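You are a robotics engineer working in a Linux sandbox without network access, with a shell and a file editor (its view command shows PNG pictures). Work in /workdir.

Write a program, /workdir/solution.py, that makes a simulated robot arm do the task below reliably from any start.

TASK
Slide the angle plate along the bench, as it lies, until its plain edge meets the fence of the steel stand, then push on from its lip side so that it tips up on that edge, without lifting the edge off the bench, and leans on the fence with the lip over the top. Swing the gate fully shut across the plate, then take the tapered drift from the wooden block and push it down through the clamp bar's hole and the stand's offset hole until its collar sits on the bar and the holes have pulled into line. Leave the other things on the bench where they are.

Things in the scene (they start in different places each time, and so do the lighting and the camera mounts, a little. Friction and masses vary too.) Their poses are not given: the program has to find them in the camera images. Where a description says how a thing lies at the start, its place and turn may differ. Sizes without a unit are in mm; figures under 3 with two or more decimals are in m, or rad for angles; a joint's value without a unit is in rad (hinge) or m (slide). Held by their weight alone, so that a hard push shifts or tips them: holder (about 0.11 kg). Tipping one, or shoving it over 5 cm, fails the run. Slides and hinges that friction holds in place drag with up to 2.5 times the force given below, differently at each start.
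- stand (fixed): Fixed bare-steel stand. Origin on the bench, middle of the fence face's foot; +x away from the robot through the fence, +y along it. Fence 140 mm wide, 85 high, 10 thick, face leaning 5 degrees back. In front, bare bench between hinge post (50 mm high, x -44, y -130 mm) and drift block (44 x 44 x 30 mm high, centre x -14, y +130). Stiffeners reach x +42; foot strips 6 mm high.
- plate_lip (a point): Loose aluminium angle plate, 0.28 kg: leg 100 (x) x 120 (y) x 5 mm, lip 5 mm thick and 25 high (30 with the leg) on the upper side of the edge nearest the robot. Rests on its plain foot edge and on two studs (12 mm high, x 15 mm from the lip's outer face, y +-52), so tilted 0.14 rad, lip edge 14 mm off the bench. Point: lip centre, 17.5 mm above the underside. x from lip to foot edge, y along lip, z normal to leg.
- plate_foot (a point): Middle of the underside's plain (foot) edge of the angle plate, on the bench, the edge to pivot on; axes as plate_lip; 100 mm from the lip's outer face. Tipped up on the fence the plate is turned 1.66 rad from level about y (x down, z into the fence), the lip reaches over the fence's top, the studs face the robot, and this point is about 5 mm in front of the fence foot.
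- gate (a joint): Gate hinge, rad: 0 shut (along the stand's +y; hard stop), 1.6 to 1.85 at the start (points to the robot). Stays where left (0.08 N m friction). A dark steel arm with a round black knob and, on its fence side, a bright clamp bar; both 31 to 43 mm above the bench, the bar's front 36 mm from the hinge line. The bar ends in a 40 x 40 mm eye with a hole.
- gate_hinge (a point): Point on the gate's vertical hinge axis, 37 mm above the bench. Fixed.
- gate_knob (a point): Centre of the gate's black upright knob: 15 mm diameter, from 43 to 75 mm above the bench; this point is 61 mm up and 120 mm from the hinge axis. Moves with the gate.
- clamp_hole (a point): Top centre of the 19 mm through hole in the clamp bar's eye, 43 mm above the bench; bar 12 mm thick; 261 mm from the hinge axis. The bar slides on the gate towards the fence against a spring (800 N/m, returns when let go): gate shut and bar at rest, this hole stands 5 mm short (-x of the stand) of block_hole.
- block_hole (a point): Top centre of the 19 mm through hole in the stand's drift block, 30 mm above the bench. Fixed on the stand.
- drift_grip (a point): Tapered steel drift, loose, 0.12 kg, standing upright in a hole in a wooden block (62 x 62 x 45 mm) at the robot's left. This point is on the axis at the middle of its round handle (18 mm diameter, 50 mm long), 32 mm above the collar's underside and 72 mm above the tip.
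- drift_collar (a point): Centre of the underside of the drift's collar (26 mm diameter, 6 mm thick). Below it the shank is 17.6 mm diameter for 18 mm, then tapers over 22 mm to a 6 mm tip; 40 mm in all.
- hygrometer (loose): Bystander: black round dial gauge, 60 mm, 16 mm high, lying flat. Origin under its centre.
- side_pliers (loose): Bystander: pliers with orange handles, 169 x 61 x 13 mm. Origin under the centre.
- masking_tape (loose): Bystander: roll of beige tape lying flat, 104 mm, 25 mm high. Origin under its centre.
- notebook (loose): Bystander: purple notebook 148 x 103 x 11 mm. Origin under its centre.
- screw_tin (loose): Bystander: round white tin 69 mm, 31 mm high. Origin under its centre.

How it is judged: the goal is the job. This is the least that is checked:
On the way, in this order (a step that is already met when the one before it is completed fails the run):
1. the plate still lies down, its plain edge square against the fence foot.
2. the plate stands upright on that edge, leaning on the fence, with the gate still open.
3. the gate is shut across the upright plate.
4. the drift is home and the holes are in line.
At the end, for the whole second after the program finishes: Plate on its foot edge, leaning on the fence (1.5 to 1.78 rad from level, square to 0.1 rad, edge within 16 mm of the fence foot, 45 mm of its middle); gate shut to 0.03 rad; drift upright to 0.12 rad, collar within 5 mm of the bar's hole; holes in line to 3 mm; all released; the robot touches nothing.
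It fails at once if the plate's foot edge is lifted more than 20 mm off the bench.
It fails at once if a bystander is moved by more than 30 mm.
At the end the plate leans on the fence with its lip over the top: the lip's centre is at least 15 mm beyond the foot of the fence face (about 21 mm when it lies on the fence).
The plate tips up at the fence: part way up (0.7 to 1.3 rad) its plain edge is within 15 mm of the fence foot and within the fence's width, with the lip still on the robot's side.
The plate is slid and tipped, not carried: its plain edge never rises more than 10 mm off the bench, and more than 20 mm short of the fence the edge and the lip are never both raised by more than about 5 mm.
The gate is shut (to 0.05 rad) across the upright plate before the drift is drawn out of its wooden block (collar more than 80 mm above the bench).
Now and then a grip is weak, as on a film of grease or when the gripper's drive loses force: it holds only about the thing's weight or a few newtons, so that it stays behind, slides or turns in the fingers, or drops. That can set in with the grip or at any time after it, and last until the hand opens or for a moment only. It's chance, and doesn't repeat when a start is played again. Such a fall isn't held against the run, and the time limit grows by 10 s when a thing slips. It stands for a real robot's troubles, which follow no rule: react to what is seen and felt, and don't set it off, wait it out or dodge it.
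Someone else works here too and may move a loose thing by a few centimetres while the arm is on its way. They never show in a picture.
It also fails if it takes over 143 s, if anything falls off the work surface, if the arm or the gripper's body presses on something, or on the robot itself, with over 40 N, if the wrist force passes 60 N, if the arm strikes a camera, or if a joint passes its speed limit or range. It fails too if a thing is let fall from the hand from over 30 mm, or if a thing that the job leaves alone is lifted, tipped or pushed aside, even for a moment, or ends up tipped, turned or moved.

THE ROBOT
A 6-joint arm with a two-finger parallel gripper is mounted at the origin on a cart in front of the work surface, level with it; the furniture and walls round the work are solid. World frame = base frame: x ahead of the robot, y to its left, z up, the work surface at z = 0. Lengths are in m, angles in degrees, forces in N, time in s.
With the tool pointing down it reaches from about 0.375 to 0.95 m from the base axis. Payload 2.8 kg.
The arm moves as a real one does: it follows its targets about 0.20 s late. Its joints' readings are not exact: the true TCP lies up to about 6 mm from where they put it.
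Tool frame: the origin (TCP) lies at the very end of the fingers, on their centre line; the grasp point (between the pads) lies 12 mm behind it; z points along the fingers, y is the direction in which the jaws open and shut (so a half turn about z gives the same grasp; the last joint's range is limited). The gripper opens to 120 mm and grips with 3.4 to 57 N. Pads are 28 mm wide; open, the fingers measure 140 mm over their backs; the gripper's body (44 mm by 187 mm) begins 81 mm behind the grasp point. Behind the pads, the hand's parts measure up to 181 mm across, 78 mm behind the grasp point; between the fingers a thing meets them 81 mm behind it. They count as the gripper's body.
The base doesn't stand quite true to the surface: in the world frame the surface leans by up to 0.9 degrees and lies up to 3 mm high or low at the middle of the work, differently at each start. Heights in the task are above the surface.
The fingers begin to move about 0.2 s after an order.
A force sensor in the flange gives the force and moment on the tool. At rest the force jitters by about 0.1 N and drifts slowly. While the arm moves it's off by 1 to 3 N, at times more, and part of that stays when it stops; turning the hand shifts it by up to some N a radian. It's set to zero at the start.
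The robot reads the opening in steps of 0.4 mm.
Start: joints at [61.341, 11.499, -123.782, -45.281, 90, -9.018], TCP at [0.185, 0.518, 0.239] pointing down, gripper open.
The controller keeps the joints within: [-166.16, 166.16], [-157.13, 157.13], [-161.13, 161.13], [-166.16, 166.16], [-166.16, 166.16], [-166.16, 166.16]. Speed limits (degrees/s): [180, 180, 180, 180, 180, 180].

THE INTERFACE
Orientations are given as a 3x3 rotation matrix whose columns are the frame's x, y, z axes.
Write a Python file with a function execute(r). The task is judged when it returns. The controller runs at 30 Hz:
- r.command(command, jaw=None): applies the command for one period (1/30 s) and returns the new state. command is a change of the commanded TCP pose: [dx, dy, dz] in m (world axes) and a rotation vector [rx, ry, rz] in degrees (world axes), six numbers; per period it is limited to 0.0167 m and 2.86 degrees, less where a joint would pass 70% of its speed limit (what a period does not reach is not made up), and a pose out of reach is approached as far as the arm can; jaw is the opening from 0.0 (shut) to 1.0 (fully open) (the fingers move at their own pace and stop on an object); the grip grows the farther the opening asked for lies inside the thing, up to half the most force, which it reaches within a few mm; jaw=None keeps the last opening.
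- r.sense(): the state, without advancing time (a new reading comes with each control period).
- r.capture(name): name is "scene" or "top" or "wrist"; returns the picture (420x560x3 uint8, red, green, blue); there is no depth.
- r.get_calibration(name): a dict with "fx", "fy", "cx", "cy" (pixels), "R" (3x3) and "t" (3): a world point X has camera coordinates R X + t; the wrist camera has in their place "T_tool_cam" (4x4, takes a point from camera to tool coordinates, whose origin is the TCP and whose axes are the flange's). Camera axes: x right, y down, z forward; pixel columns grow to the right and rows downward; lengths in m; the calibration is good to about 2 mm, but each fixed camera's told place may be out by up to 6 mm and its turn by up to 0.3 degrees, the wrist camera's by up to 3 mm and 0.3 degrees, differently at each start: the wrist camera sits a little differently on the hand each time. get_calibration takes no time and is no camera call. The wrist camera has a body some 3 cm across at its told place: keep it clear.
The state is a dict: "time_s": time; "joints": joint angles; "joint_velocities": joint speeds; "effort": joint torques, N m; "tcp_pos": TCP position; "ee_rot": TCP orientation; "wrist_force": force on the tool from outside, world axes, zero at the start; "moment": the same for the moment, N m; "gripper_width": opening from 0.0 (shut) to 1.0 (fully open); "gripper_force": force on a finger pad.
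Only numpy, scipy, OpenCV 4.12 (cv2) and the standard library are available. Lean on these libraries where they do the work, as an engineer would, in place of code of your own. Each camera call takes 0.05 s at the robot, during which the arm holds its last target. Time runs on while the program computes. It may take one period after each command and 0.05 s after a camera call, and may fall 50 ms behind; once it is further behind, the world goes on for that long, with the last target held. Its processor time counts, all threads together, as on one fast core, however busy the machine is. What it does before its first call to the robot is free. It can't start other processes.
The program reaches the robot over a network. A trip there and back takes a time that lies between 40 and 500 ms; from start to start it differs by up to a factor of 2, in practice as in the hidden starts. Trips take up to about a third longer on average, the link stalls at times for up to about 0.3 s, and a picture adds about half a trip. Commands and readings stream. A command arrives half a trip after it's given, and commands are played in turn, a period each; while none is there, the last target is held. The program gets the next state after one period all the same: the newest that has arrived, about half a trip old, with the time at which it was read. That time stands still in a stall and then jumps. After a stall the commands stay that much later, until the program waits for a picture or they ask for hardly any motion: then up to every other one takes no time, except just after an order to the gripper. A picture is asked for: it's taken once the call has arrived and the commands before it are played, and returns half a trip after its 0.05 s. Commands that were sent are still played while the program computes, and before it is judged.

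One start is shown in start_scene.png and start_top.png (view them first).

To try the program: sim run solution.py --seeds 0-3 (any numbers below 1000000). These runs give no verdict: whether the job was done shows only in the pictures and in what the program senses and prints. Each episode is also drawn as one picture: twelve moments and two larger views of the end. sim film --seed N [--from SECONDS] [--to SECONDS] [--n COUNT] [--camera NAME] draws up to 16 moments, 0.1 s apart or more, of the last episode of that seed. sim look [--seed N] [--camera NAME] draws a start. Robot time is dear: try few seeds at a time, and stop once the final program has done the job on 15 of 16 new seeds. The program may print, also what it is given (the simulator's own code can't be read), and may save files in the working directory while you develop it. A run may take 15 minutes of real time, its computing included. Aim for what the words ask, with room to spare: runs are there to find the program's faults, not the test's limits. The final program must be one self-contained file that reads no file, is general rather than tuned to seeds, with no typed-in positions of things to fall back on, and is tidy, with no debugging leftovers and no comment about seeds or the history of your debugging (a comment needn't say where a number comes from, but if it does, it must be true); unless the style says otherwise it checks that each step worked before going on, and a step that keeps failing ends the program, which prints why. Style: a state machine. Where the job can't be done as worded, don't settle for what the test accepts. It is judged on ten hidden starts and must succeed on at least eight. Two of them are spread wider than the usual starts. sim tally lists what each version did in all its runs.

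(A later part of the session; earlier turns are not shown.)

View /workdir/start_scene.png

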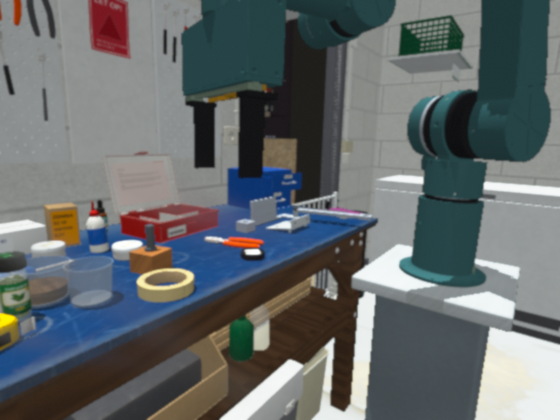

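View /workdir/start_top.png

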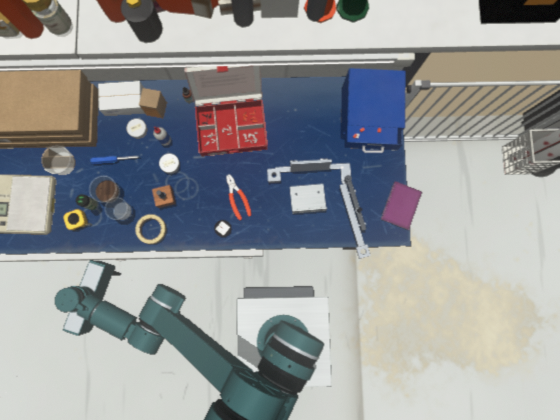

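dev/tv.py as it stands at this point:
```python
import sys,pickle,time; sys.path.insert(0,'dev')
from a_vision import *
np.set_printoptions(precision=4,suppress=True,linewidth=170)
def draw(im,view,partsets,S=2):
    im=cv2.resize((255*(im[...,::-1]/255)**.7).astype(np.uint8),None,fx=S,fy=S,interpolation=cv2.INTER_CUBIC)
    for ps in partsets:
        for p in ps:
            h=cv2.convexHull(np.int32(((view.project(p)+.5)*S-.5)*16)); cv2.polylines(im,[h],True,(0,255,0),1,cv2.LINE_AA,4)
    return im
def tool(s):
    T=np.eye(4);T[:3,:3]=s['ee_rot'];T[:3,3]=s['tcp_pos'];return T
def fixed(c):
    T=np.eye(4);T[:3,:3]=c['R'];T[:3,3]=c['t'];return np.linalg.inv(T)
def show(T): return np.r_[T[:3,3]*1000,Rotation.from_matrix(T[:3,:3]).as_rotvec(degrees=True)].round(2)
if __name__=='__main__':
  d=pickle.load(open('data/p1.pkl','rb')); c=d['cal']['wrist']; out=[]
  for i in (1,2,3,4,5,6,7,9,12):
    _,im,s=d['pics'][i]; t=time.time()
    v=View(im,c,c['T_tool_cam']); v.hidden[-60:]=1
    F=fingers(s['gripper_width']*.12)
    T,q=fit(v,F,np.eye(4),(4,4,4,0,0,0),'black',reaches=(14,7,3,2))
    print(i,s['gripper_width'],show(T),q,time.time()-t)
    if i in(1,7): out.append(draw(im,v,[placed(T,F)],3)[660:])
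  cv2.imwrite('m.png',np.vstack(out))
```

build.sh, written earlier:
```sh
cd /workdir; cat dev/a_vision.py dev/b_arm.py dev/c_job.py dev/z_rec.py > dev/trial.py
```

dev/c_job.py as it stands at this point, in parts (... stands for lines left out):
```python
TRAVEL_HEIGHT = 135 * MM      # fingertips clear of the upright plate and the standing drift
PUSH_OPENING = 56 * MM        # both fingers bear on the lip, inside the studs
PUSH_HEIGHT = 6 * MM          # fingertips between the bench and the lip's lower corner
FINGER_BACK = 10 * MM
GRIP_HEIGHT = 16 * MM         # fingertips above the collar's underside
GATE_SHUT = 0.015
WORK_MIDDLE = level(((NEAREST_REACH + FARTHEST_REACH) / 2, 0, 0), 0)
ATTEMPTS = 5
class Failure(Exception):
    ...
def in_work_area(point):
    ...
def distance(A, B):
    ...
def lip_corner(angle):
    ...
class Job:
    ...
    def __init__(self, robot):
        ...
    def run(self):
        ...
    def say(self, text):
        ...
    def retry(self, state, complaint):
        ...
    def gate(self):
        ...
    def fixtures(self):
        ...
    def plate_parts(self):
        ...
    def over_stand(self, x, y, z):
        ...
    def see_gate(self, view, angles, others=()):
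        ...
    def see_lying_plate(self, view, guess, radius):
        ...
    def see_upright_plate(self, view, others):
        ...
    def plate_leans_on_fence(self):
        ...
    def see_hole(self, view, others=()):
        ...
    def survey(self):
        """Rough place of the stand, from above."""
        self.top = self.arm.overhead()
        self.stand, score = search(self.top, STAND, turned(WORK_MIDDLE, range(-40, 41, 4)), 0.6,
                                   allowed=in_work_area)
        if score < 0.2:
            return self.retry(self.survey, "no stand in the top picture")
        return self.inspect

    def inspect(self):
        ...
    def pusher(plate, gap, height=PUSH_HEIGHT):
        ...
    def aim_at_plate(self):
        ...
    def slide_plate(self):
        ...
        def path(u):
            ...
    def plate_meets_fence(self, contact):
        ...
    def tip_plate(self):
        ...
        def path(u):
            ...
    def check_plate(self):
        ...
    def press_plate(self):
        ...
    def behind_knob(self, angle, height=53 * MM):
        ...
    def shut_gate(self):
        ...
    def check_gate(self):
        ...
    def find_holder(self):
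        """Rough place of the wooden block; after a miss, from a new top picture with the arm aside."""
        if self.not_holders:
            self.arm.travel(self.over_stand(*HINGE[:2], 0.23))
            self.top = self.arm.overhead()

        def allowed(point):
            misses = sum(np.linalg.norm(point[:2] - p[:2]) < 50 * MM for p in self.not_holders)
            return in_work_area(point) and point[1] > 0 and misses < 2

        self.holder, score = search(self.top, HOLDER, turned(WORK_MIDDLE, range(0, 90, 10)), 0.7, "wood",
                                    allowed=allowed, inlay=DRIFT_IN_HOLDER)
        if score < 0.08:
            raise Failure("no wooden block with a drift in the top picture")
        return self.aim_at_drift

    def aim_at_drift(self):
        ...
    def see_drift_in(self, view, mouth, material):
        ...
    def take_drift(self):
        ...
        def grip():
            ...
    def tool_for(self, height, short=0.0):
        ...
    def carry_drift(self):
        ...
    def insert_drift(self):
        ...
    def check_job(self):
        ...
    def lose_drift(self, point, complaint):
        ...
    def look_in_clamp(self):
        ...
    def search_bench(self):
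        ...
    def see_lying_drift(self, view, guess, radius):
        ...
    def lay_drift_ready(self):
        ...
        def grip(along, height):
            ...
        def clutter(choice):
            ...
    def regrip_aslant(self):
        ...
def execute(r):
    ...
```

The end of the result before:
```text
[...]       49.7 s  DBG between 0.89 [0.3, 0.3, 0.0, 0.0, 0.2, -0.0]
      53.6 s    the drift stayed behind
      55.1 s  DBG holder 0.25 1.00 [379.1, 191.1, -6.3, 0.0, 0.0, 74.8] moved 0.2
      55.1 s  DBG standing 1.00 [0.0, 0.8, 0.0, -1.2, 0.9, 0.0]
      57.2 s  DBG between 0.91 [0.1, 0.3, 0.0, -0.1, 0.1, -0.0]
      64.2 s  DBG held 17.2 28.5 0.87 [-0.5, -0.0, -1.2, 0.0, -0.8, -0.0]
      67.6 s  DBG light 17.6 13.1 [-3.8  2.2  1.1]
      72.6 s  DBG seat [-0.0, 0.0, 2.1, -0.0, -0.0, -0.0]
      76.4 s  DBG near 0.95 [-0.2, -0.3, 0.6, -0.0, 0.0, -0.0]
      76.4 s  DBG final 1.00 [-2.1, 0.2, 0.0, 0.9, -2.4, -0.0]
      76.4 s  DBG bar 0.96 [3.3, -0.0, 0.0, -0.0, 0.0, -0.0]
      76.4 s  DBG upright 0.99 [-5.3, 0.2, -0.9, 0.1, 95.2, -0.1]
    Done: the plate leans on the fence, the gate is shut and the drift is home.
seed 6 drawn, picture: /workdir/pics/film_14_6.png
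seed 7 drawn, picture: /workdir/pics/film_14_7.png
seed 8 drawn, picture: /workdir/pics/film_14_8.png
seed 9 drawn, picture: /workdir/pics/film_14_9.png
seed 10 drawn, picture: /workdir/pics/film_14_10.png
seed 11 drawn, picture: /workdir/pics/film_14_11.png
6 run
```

```bash
cd /workdir; sim film --seed 9 --from 19.5 --to 28.5 --n 12 --camera wrist; mkdir -p looks; for s in $(seq 100 259); do f=$(sim look --seed $s --camera top | awk '{print $2}'); mv $f looks/$s.png; done
cat > dev/scan.py <<'E'
import sys; sys.path.insert(0,'dev')
from tv import *
d=pickle.load(open('data/p1.pkl','rb')); c=d['cal']['top']
reach=lambda p:np.hypot(*p[:2])<.85 and p[0]>.3
ref=cv2.imread('looks/100.png');R=[]
ref=cv2.cvtColor(d['pics'][0][1],cv2.COLOR_RGB2GRAY);orb=cv2.SIFT_create();k0,d0=orb.detectAndCompute(ref,None)
for k in range(100,260):
    im=cv2.imread(f'looks/{k}.png')[...,::-1].copy()
    k1,d1=orb.detectAndCompute(cv2.cvtColor(im,cv2.COLOR_RGB2GRAY),None)
    m=[a for a,b in cv2.BFMatcher().knnMatch(d1,d0,2) if a.distance<.75*b.distance and k0[a.trainIdx].pt[1]>70]
    A,_=cv2.estimateAffinePartial2D(np.float32([k1[a.queryIdx].pt for a in m]),np.float32([k0[a.trainIdx].pt for a in m]))
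    im=cv2.warpAffine(im,A,(560,420),borderMode=cv2.BORDER_REPLICATE)
    v=View(im,c,fixed(c))
    S,q=search(v,STAND,turned(level((.6,0,0),0),range(-40,41,4)),.6,allowed=reach)
    S,_=search(v,STAND,turned(S,range(-4,5,1)),.02)
    P,p=search(v,LYING_PLATE,turned(S@pose((-.06,0,0)),range(-36,37,2),(-.05,0,0)),.07)
    H,h=search(v,HOLDER,turned(level((.6,0,0),0),range(0,90,10)),.7,'wood',inlay=DRIFT_IN_HOLDER,allowed=lambda p:reach(p) and p[1]>0)
    _,h2=search(v,HOLDER,turned(level((.6,0,0),0),range(0,90,10)),.7,'wood',inlay=DRIFT_IN_HOLDER,allowed=lambda p:reach(p) and p[1]>0 and np.linalg.norm(p-H[:3,3])>.07)
    R.append(np.r_[k,show(S)[[0,1,5]],q*100,show(relative(S,P))[[0,1,5]],1000*np.hypot(*apply(P,(-.125,0,0))[:2])-10,show(H)[:2],h*100,(h-h2)*100,im.mean()])
R=np.array(R);np.set_printoptions(precision=0,suppress=True)
for j,n in enumerate('sx sy syaw q px py pyaw rpush hx hy h hmargin bright'.split(),1):
    o=np.argsort(R[:,j]);print(n,[(int(R[i,0]),int(R[i,j])) for i in list(o[:4])+list(o[-4:])])
E
python3 dev/scan.py
```

View /workdir/pics/film_14_11.png

```text
picture: /workdir/pics/part_1_9.png
sx [(256, 557), (116, 560), (111, 560), (195, 560), (184, 643), (134, 643), (220, 643), (163, 647)]
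sy [(205, -218), (151, -208), (145, -204), (235, -199), (102, -53), (152, -49), (136, -46), (164, -28)]
syaw [(112, -7), (156, -6), (144, -6), (133, -6), (243, 6), (170, 6), (257, 6), (135, 7)]
q [(220, 24), (151, 24), (100, 25), (227, 26), (118, 40), (115, 40), (178, 40), (103, 42)]
px [(162, -76), (128, -76), (112, -76), (250, -75), (138, -51), (166, -51), (145, -50), (164, -49)]
py [(119, -17), (189, -14), (213, -12), (244, -11), (157, 31), (110, 31), (114, 33), (158, 36)]
pyaw [(100, -12), (119, -12), (159, -12), (170, -12), (255, 10), (149, 12), (228, 12), (190, 14)]
rpush [(188, 386), (113, 389), (128, 390), (256, 391), (227, 466), (146, 466), (228, 472), (235, 481)]
hx [(101, 362), (103, 372), (113, 376), (248, 376), (214, 588), (233, 588), (212, 599), (207, 610)]
hy [(112, 134), (172, 137), (157, 140), (236, 156), (187, 428), (161, 429), (194, 442), (114, 449)]
h [(199, 12), (191, 13), (177, 14), (234, 14), (119, 19), (128, 19), (201, 20), (204, 20)]
hmargin [(114, 6), (115, 6), (150, 6), (155, 7), (205, 18), (223, 18), (151, 18), (154, 18)]
bright [(155, 140), (201, 141), (145, 141), (178, 142), (196, 167), (257, 168), (169, 168), (165, 170)]
```

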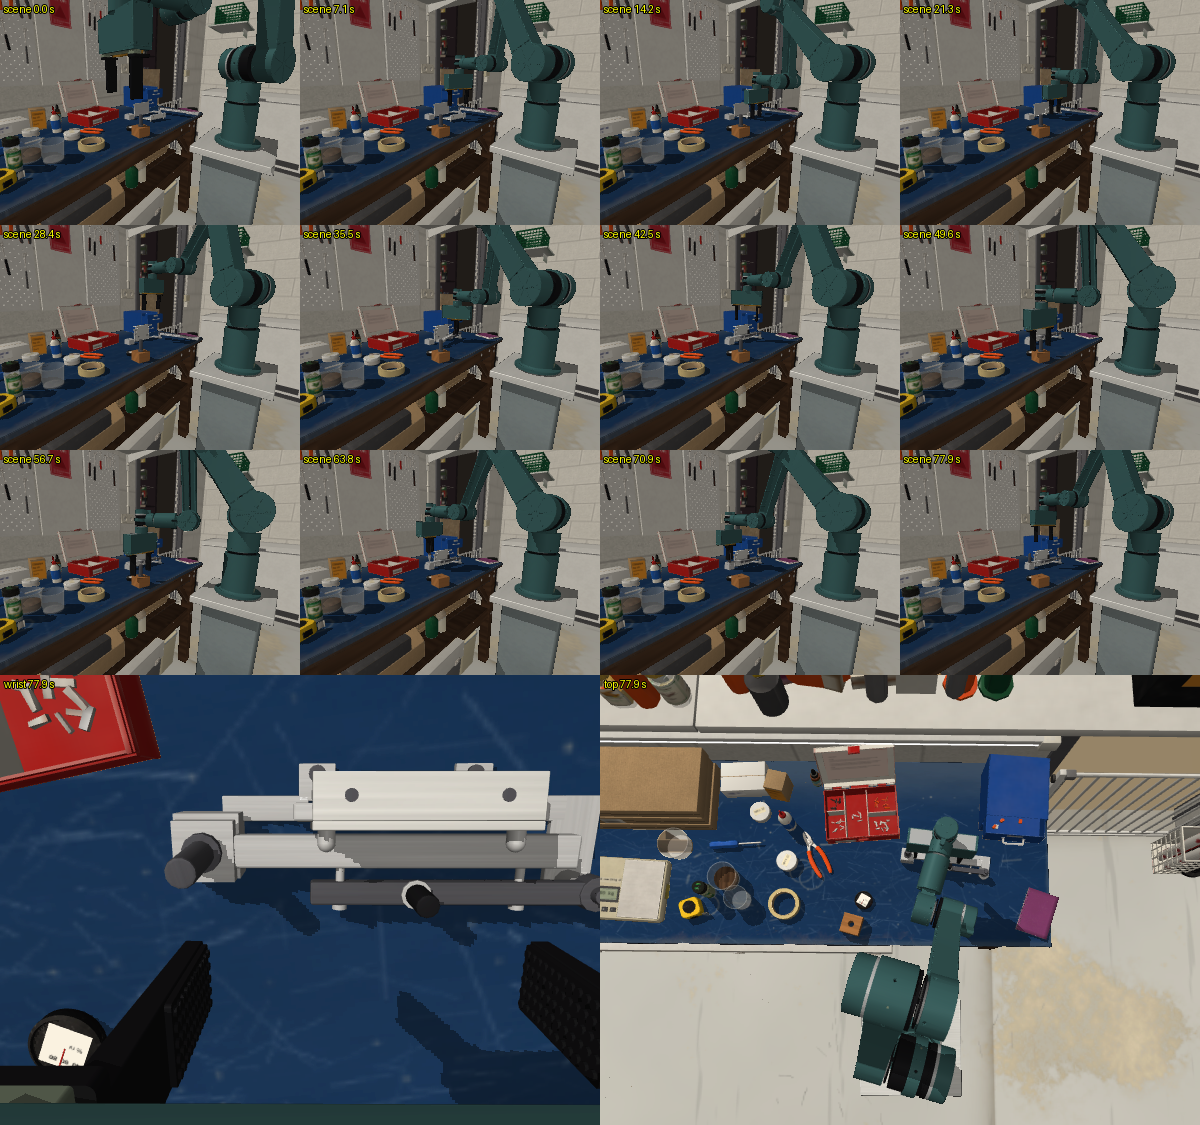

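View /workdir/pics/part_1_9.png

```bash
cd /workdir; python3 -c "
import cv2,numpy as np
ims=[cv2.resize(cv2.imread(f'looks/{k}.png')[110:290,110:430],None,fx=1.8,fy=1.8) for k in (220,151,100,199,191,114,188,158,207)]
cv2.imwrite('m.png',np.vstack([np.hstack(ims[i:i+3]) for i in (0,3,6)]))"
cat > dev/tipstats.py <<'E'
import pickle,glob,numpy as np
np.set_printoptions(precision=1,suppress=True,linewidth=200)
for f in sorted(glob.glob('data/run_*.pkl')):
    ev=pickle.load(open(f,'rb'))['ev'];idx=[i for i,e in enumerate(ev) if e[0]=='capture']
    L=[e[1] for e in ev[idx[3]:idx[4]] if e[0]=='command']
    if L[0]['tcp_pos'][2]>.02: continue
    f0=L[225]['wrist_force']
    print(f,'\n fx',np.array([-(s['wrist_force']-f0)[0] for s in L[:220:10]]),'\n fz',np.array([(s['wrist_force']-f0)[2] for s in L[:220:10]]))
E
python3 dev/tipstats.py
```

View /workdir/m.png

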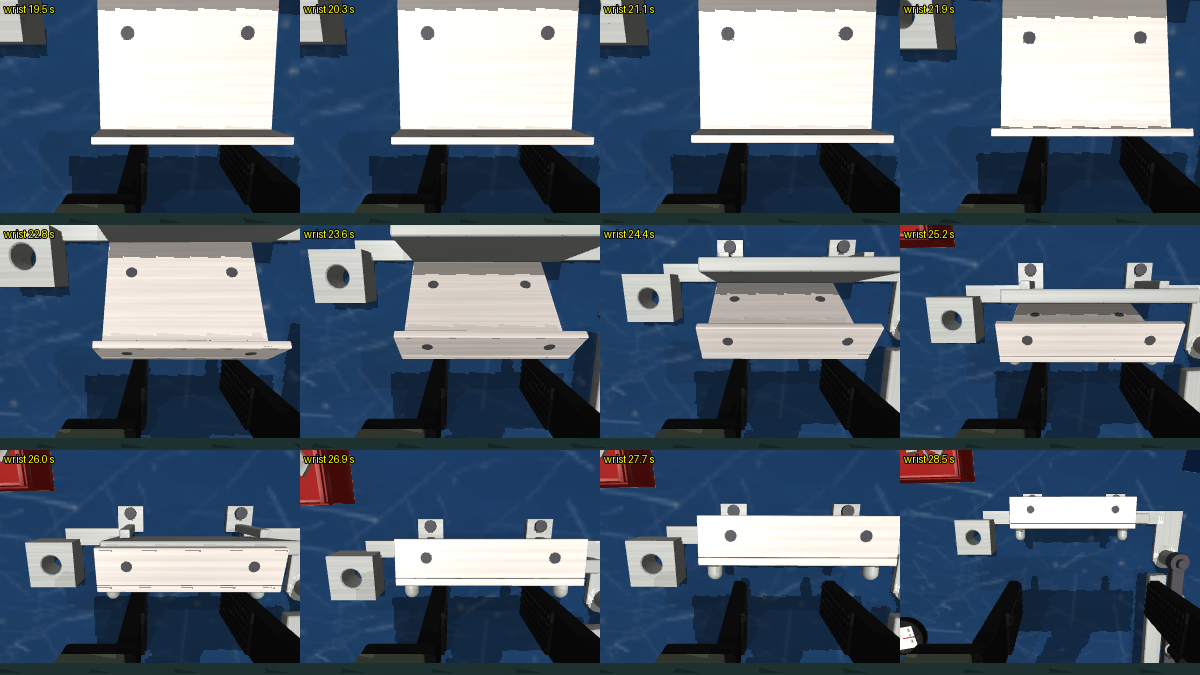

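```text
data/run_15735.pkl 
 fx [ 9.   9.1  9.   7.6  8.1 11.  12.7 12.3  6.5  3.3  3.8  3.1  2.4  1.3  1.3  2.4  0.8  0.4 -0.2  0.   0.5  0.4] 
 fz [ 6.3  6.7  6.6 -0.2 -1.1  0.   0.4  1.6 -0.3 -0.7 -0.8  0.3 -0.4 -0.7 -1.   1.2  0.5  0.4  0.1 -1.1 -0.5 -0.3]
data/run_19133.pkl 
 fx [ 8.5  8.3  7.6  7.6  9.2 11.1 12.9 10.2  4.3  3.   3.   1.6  1.   1.1  1.1  1.   0.4 -0.2  0.6 -0.5 -0.3 -0.2] 
 fz [ 5.   5.4  3.2 -0.2 -0.6  0.8  1.3  1.6 -0.  -0.2 -0.3  0.5  0.7 -0.4  0.7  0.3  0.8  0.4 -0.1 -0.4 -0.1  0.2]
data/run_28898.pkl 
 fx [ 8.6  8.5  7.7  6.7  9.3 10.   9.2  4.3  2.6  3.6  3.8  2.4  1.1  0.6  1.1  0.7  0.4 -0.1  0.3 -0.3  0.1 -0.1] 
 fz [ 5.5  5.6  1.3 -1.  -0.  -0.5  1.  -1.1 -0.7 -0.1  0.1  0.4 -0.5 -1.2  1.   0.4 -0.3 -0.3 -0.1  0.2 -1.1  0. ]
data/run_33748.pkl 
 fx [ 8.2  8.4  7.6  7.2  8.9 12.6 11.7  7.   1.9  2.4  1.7  0.8 -0.5 -0.3  1.3  0.1 -0.6 -1.2 -0.8 -1.2 -0.6 -1.1] 
 fz [ 7.2  7.2  2.1 -1.1 -1.4  0.9  1.3  1.6 -0.9  0.2 -0.  -0.4 -0.9 -1.2  1.6  0.7  0.2 -0.1 -1.  -0.1  0.   0.3]
data/run_37829.pkl 
 fx [ 8.1  8.2  8.4  7.8  9.4 11.6 13.8 13.3  9.3  3.7  2.3  2.6  1.7  1.6  0.7  1.5  1.8  0.5  0.6 -0.2  0.4  0.6] 
 fz [ 4.1  4.5  4.4 -1.2 -1.2 -0.7  0.9  1.1  1.4 -0.8 -1.4 -0.2 -0.6 -0.8 -0.7  1.6  0.2 -0.2 -0.3 -0.  -0.7  0.6]
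data/run_47845.pkl 
 fx [ 8.7  8.5  8.4  5.9  6.1  8.6  9.6  8.1  3.7  1.3  1.5  0.6  0.2  0.6  0.5  1.6  0.9  0.5 -0.5 -0.4 -0.6 -0.1] 
 fz [ 5.6  5.7  5.5  0.2 -2.2 -1.5 -1.3 -0.3 -1.9 -1.7 -1.5 -2.6 -1.3 -2.8 -1.7  1.6  0.2  0.   0.4 -0.  -0.5 -0.5]
```

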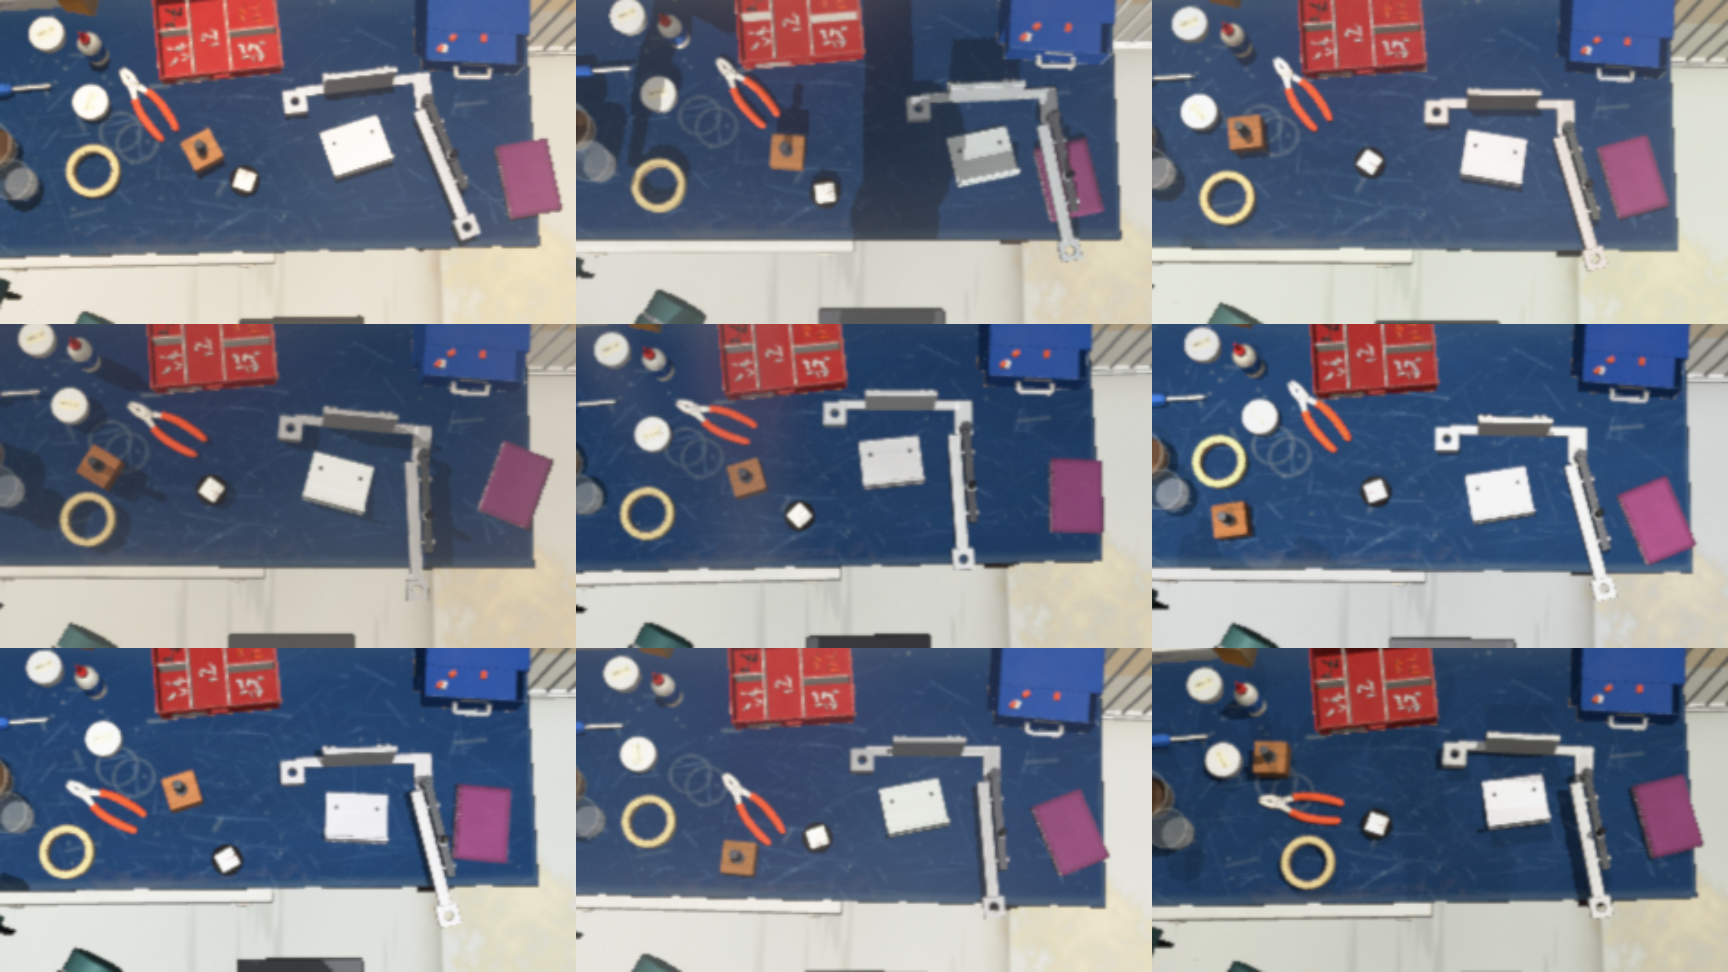

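```bash
cd /workdir; sed -i 's/if score < 0.2:/if score < 0.12:/; s/if score < 0.08:/if score < 0.04:/' dev/c_job.py; sh dev/build.sh
i=0; for p in "151 0.0" "199 0.12" "188 0.75" "158 1.0"; do set -- $p; (cat dev/trial.py; echo "GRIPMAP=False;FRAC=[$2]"; cat dev/drop_hook.py) > dev/trial_drop$1.py; sim run dev/trial_drop$1.py --seeds $1 > out$1.txt; grep -v "  [a-z_]*$" out$1.txt; done
```

```text
seed 151: ran (77.38 s, 2.43 s of it while the program computed)
  peaks (forces smoothed over 0.04 s; joint_speed as a share of its limit): {'wrist_N': 12.92, 'joint_speed': 0.26}
  printed:
    /workdir/data/run_45521.pkl
    DBG fingers 0.9102564102564102
       5.8 s  DBG stand 0.92 [590.0, -194.4, -0.5, -0.7, -0.5, 2.5] cam [0.0, 1.2, 1.1, 0.0, -0.0, -0.0]
       5.8 s  DBG gate 0.52 1.706
       5.8 s  DBG plate 1.00 [-64.0, 17.5, -1.0, 0.0, -0.0, 9.4]
       8.5 s  DBG plate 1.00 [-65.1, 18.6, -1.7, 0.0, 0.0, 9.4]
      19.5 s  DBG short -0.68 [-112.6, -0.0, 4.3, -179.2, 0.0, 0.8]
      20.7 s  DBG at fence 1.00 [-0.0, -0.1, -1.4, 0.0, -0.0, 0.1]
      30.7 s  DBG upright 1.00 [-5.3, -0.1, -0.8, 0.1, 95.4, -0.1]
      30.7 s  DBG gate 0.52 1.705
      42.4 s  DBG gate stop [0.5, -0.5, -0.0, 0.0, 0.0, -1.4]
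      47.0 s  DBG near 0.94 [0.2, -0.1, -1.8, 0.0, 0.0, -0.0]
      47.0 s  DBG gate 0.80 0.002
      50.3 s  DBG holder 0.24 1.00 [483.7, 188.1, -5.5, 0.0, 0.0, 86.1] moved 9.1
      50.3 s  DBG standing 1.00 [-0.4, -0.0, 0.0, -1.1, 0.8, 0.0]
      52.7 s  DBG between 0.93 [-0.6, -0.2, -0.0, 0.2, 0.2, -0.0]
    drop at 0.0
      62.4 s    the drift slipped out of the fingers
      65.1 s  DBG lying 0.23 0.15 [277.2, 378.0, -1.2, -0.7, 0.3, 136.6]
      65.1 s  DBG lying 0.21 0.02 [307.9, 445.8, -2.2, 0.0, -0.0, 0.4]
      65.1 s  DBG lying 0.21 0.06 [316.3, 235.9, -3.2, 0.0, 0.1, -26.0]
      65.1 s  DBG lying 0.18 0.08 [276.0, -64.2, -1.5, 0.6, 0.2, -136.6]
      68.3 s  DBG lying 0.20 0.50 [307.9, -321.5, -0.8, 0.5, -0.9, 73.8]
      68.3 s  DBG lying 0.20 0.33 [387.0, -314.6, -2.7, -0.0, -0.0, -173.1]
      68.3 s  DBG lying 0.19 0.05 [315.3, 230.1, -3.0, 0.0, 0.0, 0.4]
      68.3 s  DBG lying 0.18 0.38 [437.7, -303.5, -1.6, -0.6, -0.0, -173.1]
      72.3 s  DBG lying 0.21 0.26 [484.5, 168.1, -2.5, 0.4, 0.4, -78.7]
      72.3 s  DBG lying 0.19 0.50 [311.3, 81.3, -1.2, 0.3, -0.5, 74.4]
      72.3 s  DBG lying 0.18 0.05 [320.5, 628.4, -3.2, 0.0, 0.1, -0.2]
      72.3 s  DBG lying 0.18 0.22 [483.4, 176.1, -2.5, -0.1, 0.1, 90.6]
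      75.4 s  DBG lying 0.29 0.27 [634.5, 289.7, -2.1, -0.3, -0.1, -137.5]
      75.4 s  DBG lying 0.24 0.15 [617.0, 417.3, -2.3, 0.0, -0.9, 12.4]
      75.4 s  DBG lying 0.23 0.43 [717.5, 216.7, -2.8, -0.0, 0.4, 4.8]
      75.4 s  DBG lying 0.20 0.15 [594.8, 420.0, -3.2, -0.0, 0.7, -4.9]
    Gave up: the drift fell and is nowhere to be seen
seed 151 drawn, picture: /workdir/pics/film_15_151.png
1 run
seed 199: ran (94.87 s, 0.88 s of it while the program computed)
  peaks (forces smoothed over 0.04 s; joint_speed as a share of its limit): {'wrist_N': 12.82, 'joint_speed': 0.44}
  printed:
    /workdir/data/run_21520.pkl
    DBG fingers 0.89375
       5.0 s  DBG stand 0.93 [585.8, -116.1, 0.8, -0.9, -0.2, -4.8] cam [-2.2, -1.4, 0.3, -0.0, -0.0, 0.0]
       5.0 s  DBG gate 0.49 1.685
       5.0 s  DBG plate 1.00 [-62.1, 19.7, -0.8, 0.0, 0.0, -9.9]
       7.4 s  DBG plate 1.00 [-63.5, 21.8, -1.2, 0.0, -0.0, -9.8]
      17.4 s  DBG short 0.05 [-113.3, 4.4, 4.8, -179.1, 0.0, 0.4]
      18.3 s  DBG at fence 1.00 [-0.7, 5.6, -0.9, -0.0, -0.0, 0.1]
      28.1 s  DBG upright 0.99 [-5.4, 5.4, -0.8, -0.0, 95.2, 0.0]
      28.1 s  DBG gate 0.48 1.683
      38.9 s  DBG gate stop [0.5, 0.1, -0.0, 0.0, 0.0, -1.4]
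      43.3 s  DBG near 0.96 [0.7, -0.1, -0.9, 0.0, 0.0, 0.0]
      43.3 s  DBG gate 0.89 0.001
      46.8 s  DBG holder 0.24 1.00 [505.6, 378.2, -5.1, 0.0, 0.0, 59.0] moved 10.8
      46.8 s  DBG standing 1.00 [-0.3, 0.2, 0.0, -1.4, 1.0, 0.0]
      49.0 s  DBG between 0.90 [-0.5, -0.1, 0.0, -0.1, 0.5, 0.0]
    drop at 0.12
      58.6 s    the drift slipped out of the fingers
      61.3 s  DBG lying 0.34 0.99 [522.4, 263.8, -1.9, 0.2, -0.8, 29.8]
      63.4 s  DBG lying 0.35 1.00 [520.4, 263.5, -4.9, 0.4, -1.3, 30.0]
      63.4 s  DBG clutter [np.float64(0.0), np.float64(0.0), np.float64(0.0), np.float64(0.0), np.float64(0.0), np.float64(0.0), np.float64(0.0), np.float64(0.0)]
      80.5 s  DBG held 17.2 28.5 0.71 [0.0, -0.0, -0.5, 0.0, -1.8, -0.0]
      84.1 s  DBG light 17.6 11.7 [-2.6 -1.   0.8]
      87.5 s  DBG seat [-0.7, -0.0, -0.3, -0.0, 0.0, -0.0]
      93.3 s  DBG near 0.94 [-0.5, 0.4, 0.5, 0.0, 0.0, 0.0]
      93.3 s  DBG final 1.00 [-1.7, 0.0, -0.6, 1.4, -1.1, -0.0]
      93.3 s  DBG bar 0.97 [3.3, 0.0, 0.0, 0.0, 0.0, 0.0]
      93.3 s  DBG upright 1.00 [-6.4, 4.9, -0.7, 0.1, 95.8, -0.1]
    Done: the plate leans on the fence, the gate is shut and the drift is home.
seed 199 drawn, picture: /workdir/pics/film_16_199.png
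1 run
seed 188: ran (100.32 s, 1.31 s of it while the program computed)
  peaks (forces smoothed over 0.04 s; joint_speed as a share of its limit): {'wrist_N': 14.6, 'joint_speed': 0.44}
  printed:
    /workdir/data/run_33260.pkl
    DBG fingers 0.9490445859872612
       5.0 s  DBG stand 0.94 [556.4, -110.8, -4.1, -0.4, 0.9, 1.5] cam [-1.4, -0.6, 1.5, 0.0, -0.0, -0.0]
       5.0 s  DBG gate 0.50 1.762
       5.0 s  DBG plate 1.00 [-56.7, 3.8, 0.6, 0.0, -0.0, -4.5]
       7.3 s  DBG plate 1.00 [-57.6, 5.0, -0.7, 0.0, -0.0, -4.6]
      18.4 s  DBG short -1.81 [-111.5, 0.0, 5.3, -179.6, -0.0, -1.4]
      19.4 s  DBG at fence 1.00 [0.8, 1.3, -0.4, 0.0, -0.0, 0.2]
      29.1 s  DBG upright 0.96 [-6.9, 0.8, -0.5, 0.1, 95.5, -0.1]
      29.1 s  DBG gate 0.47 1.754
      41.4 s  DBG gate stop [0.5, -1.7, 0.0, 0.0, 0.0, -1.4]
      45.7 s  DBG near 0.92 [0.7, -0.4, 0.1, 0.0, -0.0, -0.0]
      45.7 s  DBG gate 0.77 0.002
      48.5 s  DBG holder 0.23 1.00 [505.2, 231.7, -1.0, 0.0, 0.0, 107.5] moved 4.0
      48.5 s  DBG standing 1.00 [0.3, 0.0, 0.0, -0.4, 2.0, 0.0]
      50.7 s  DBG between 0.95 [-0.3, 0.1, 0.0, 0.0, 0.3, -0.0]
    drop at 0.75
      59.7 s    the drift slipped out of the fingers
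      61.2 s  DBG standing 0.39 [2.3, -1.0, 0.0, 2.1, -2.2, 0.0]
      61.2 s  DBG leaning 0.42 [4.0, 0.8, 12.4, -4.9, 8.4, 0.0]
      61.2 s    the drift is not in the clamp's hole
      63.6 s  DBG lying 0.41 1.00 [540.4, 124.7, -4.8, -0.1, -0.1, -95.2]
      67.2 s  DBG lying 0.41 1.00 [540.7, 126.3, -3.5, 0.0, 0.0, -95.3]
      67.2 s  DBG clutter [np.float64(0.0), np.float64(0.0), np.float64(0.0), np.float64(0.0), np.float64(0.0), np.float64(0.0), np.float64(0.0), np.float64(0.0)]
      87.6 s  DBG held 17.2 28.5 0.80 [1.4, 0.0, 0.1, 0.0, -0.5, -0.0]
      91.2 s  DBG light 17.6 11.7 [ 0.2 -0.5  1.5]
      93.1 s  DBG seat [-2.7, 0.0, -1.4, 0.0, -0.0, 0.0]
      98.7 s  DBG near 0.94 [-0.0, 0.5, 0.2, 0.0, -0.0, -0.0]
      98.7 s  DBG final 0.99 [-1.5, -0.0, -1.0, 1.3, -0.6, -0.0]
      98.7 s  DBG bar 0.95 [3.3, 0.0, 0.0, 0.0, -0.0, -0.0]
      98.7 s  DBG upright 0.97 [-6.5, 0.3, -0.6, 0.1, 96.0, -0.1]
    Done: the plate leans on the fence, the gate is shut and the drift is home.
seed 188 drawn, picture: /workdir/pics/film_17_188.png
1 run
seed 158: ran (87.16 s, 1.37 s of it while the program computed)
  peaks (forces smoothed over 0.04 s; joint_speed as a share of its limit): {'wrist_N': 14.42, 'joint_speed': 0.26}
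  printed:
    /workdir/data/run_3564.pkl
    DBG fingers 0.9802631578947368
       5.3 s  DBG stand 0.92 [609.2, -106.9, -1.8, -0.8, 0.6, 1.2] cam [0.2, -2.0, 0.6, 0.0, -0.0, 0.0]
       5.3 s  DBG gate 0.50 1.633
       5.3 s  DBG plate 1.00 [-57.2, 37.4, -0.1, 0.0, -0.0, 11.3]
       8.0 s  DBG plate 1.00 [-58.8, 39.1, -1.5, 0.0, -0.0, 11.3]
      18.6 s  DBG short -1.03 [-112.3, 13.4, 4.5, -179.2, -0.0, -1.0]
      19.8 s  DBG at fence 1.00 [0.1, 14.3, -0.9, 0.0, -0.0, 0.1]
      29.8 s  DBG upright 0.97 [-5.5, 13.4, -0.1, 0.0, 95.4, -0.0]
      29.8 s  DBG gate 0.49 1.630
      41.7 s  DBG gate stop [0.5, -1.1, 0.0, -0.0, 0.0, -1.4]
      46.2 s  DBG near 1.00 [0.4, 0.9, -0.7, 0.0, -0.0, 0.0]
      46.2 s  DBG gate 0.74 0.001
      49.6 s  DBG holder 0.23 1.00 [391.8, 255.7, -3.2, 0.0, 0.0, 85.7] moved 6.2
      49.6 s  DBG standing 1.00 [0.2, 0.1, 0.0, -1.2, 1.4, 0.0]
      52.0 s  DBG between 0.99 [0.0, 0.2, 0.0, -0.1, 0.5, 0.0]
    drop at 1.0
      62.0 s    the drift slipped out of the fingers
      63.6 s  DBG standing 0.97 [-2.2, -1.0, 0.0, -1.1, -1.9, 0.0]
      66.0 s  DBG between 0.99 [-0.4, 0.5, -0.0, -0.1, 0.5, 0.0]
      72.2 s  DBG held 17.2 28.5 0.57 [0.3, 0.0, -0.2, 0.0, -0.6, -0.0]
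      72.2 s  DBG slipped 0.63 [0.1, 0.0, -0.2, 0.0, -0.3, 0.0]
      76.7 s  DBG light 17.6 13.2 [-3.7  0.6  0.8]
      81.5 s  DBG seat [0.0, 0.0, 1.4, 0.0, 0.0, 0.0]
      85.5 s  DBG near 0.95 [-0.2, -0.6, 0.5, 0.0, -0.0, 0.0]
      85.5 s  DBG final 0.99 [-1.8, 0.1, 1.0, 1.4, -1.5, -0.0]
      85.5 s  DBG bar 0.97 [3.3, 0.0, 0.0, 0.0, -0.0, 0.0]
      85.5 s  DBG upright 0.99 [-6.0, 13.0, -0.3, 0.0, 95.7, -0.0]
    Done: the plate leans on the fence, the gate is shut and the drift is home.
seed 158 drawn, picture: /workdir/pics/film_18_158.png
1 run
```

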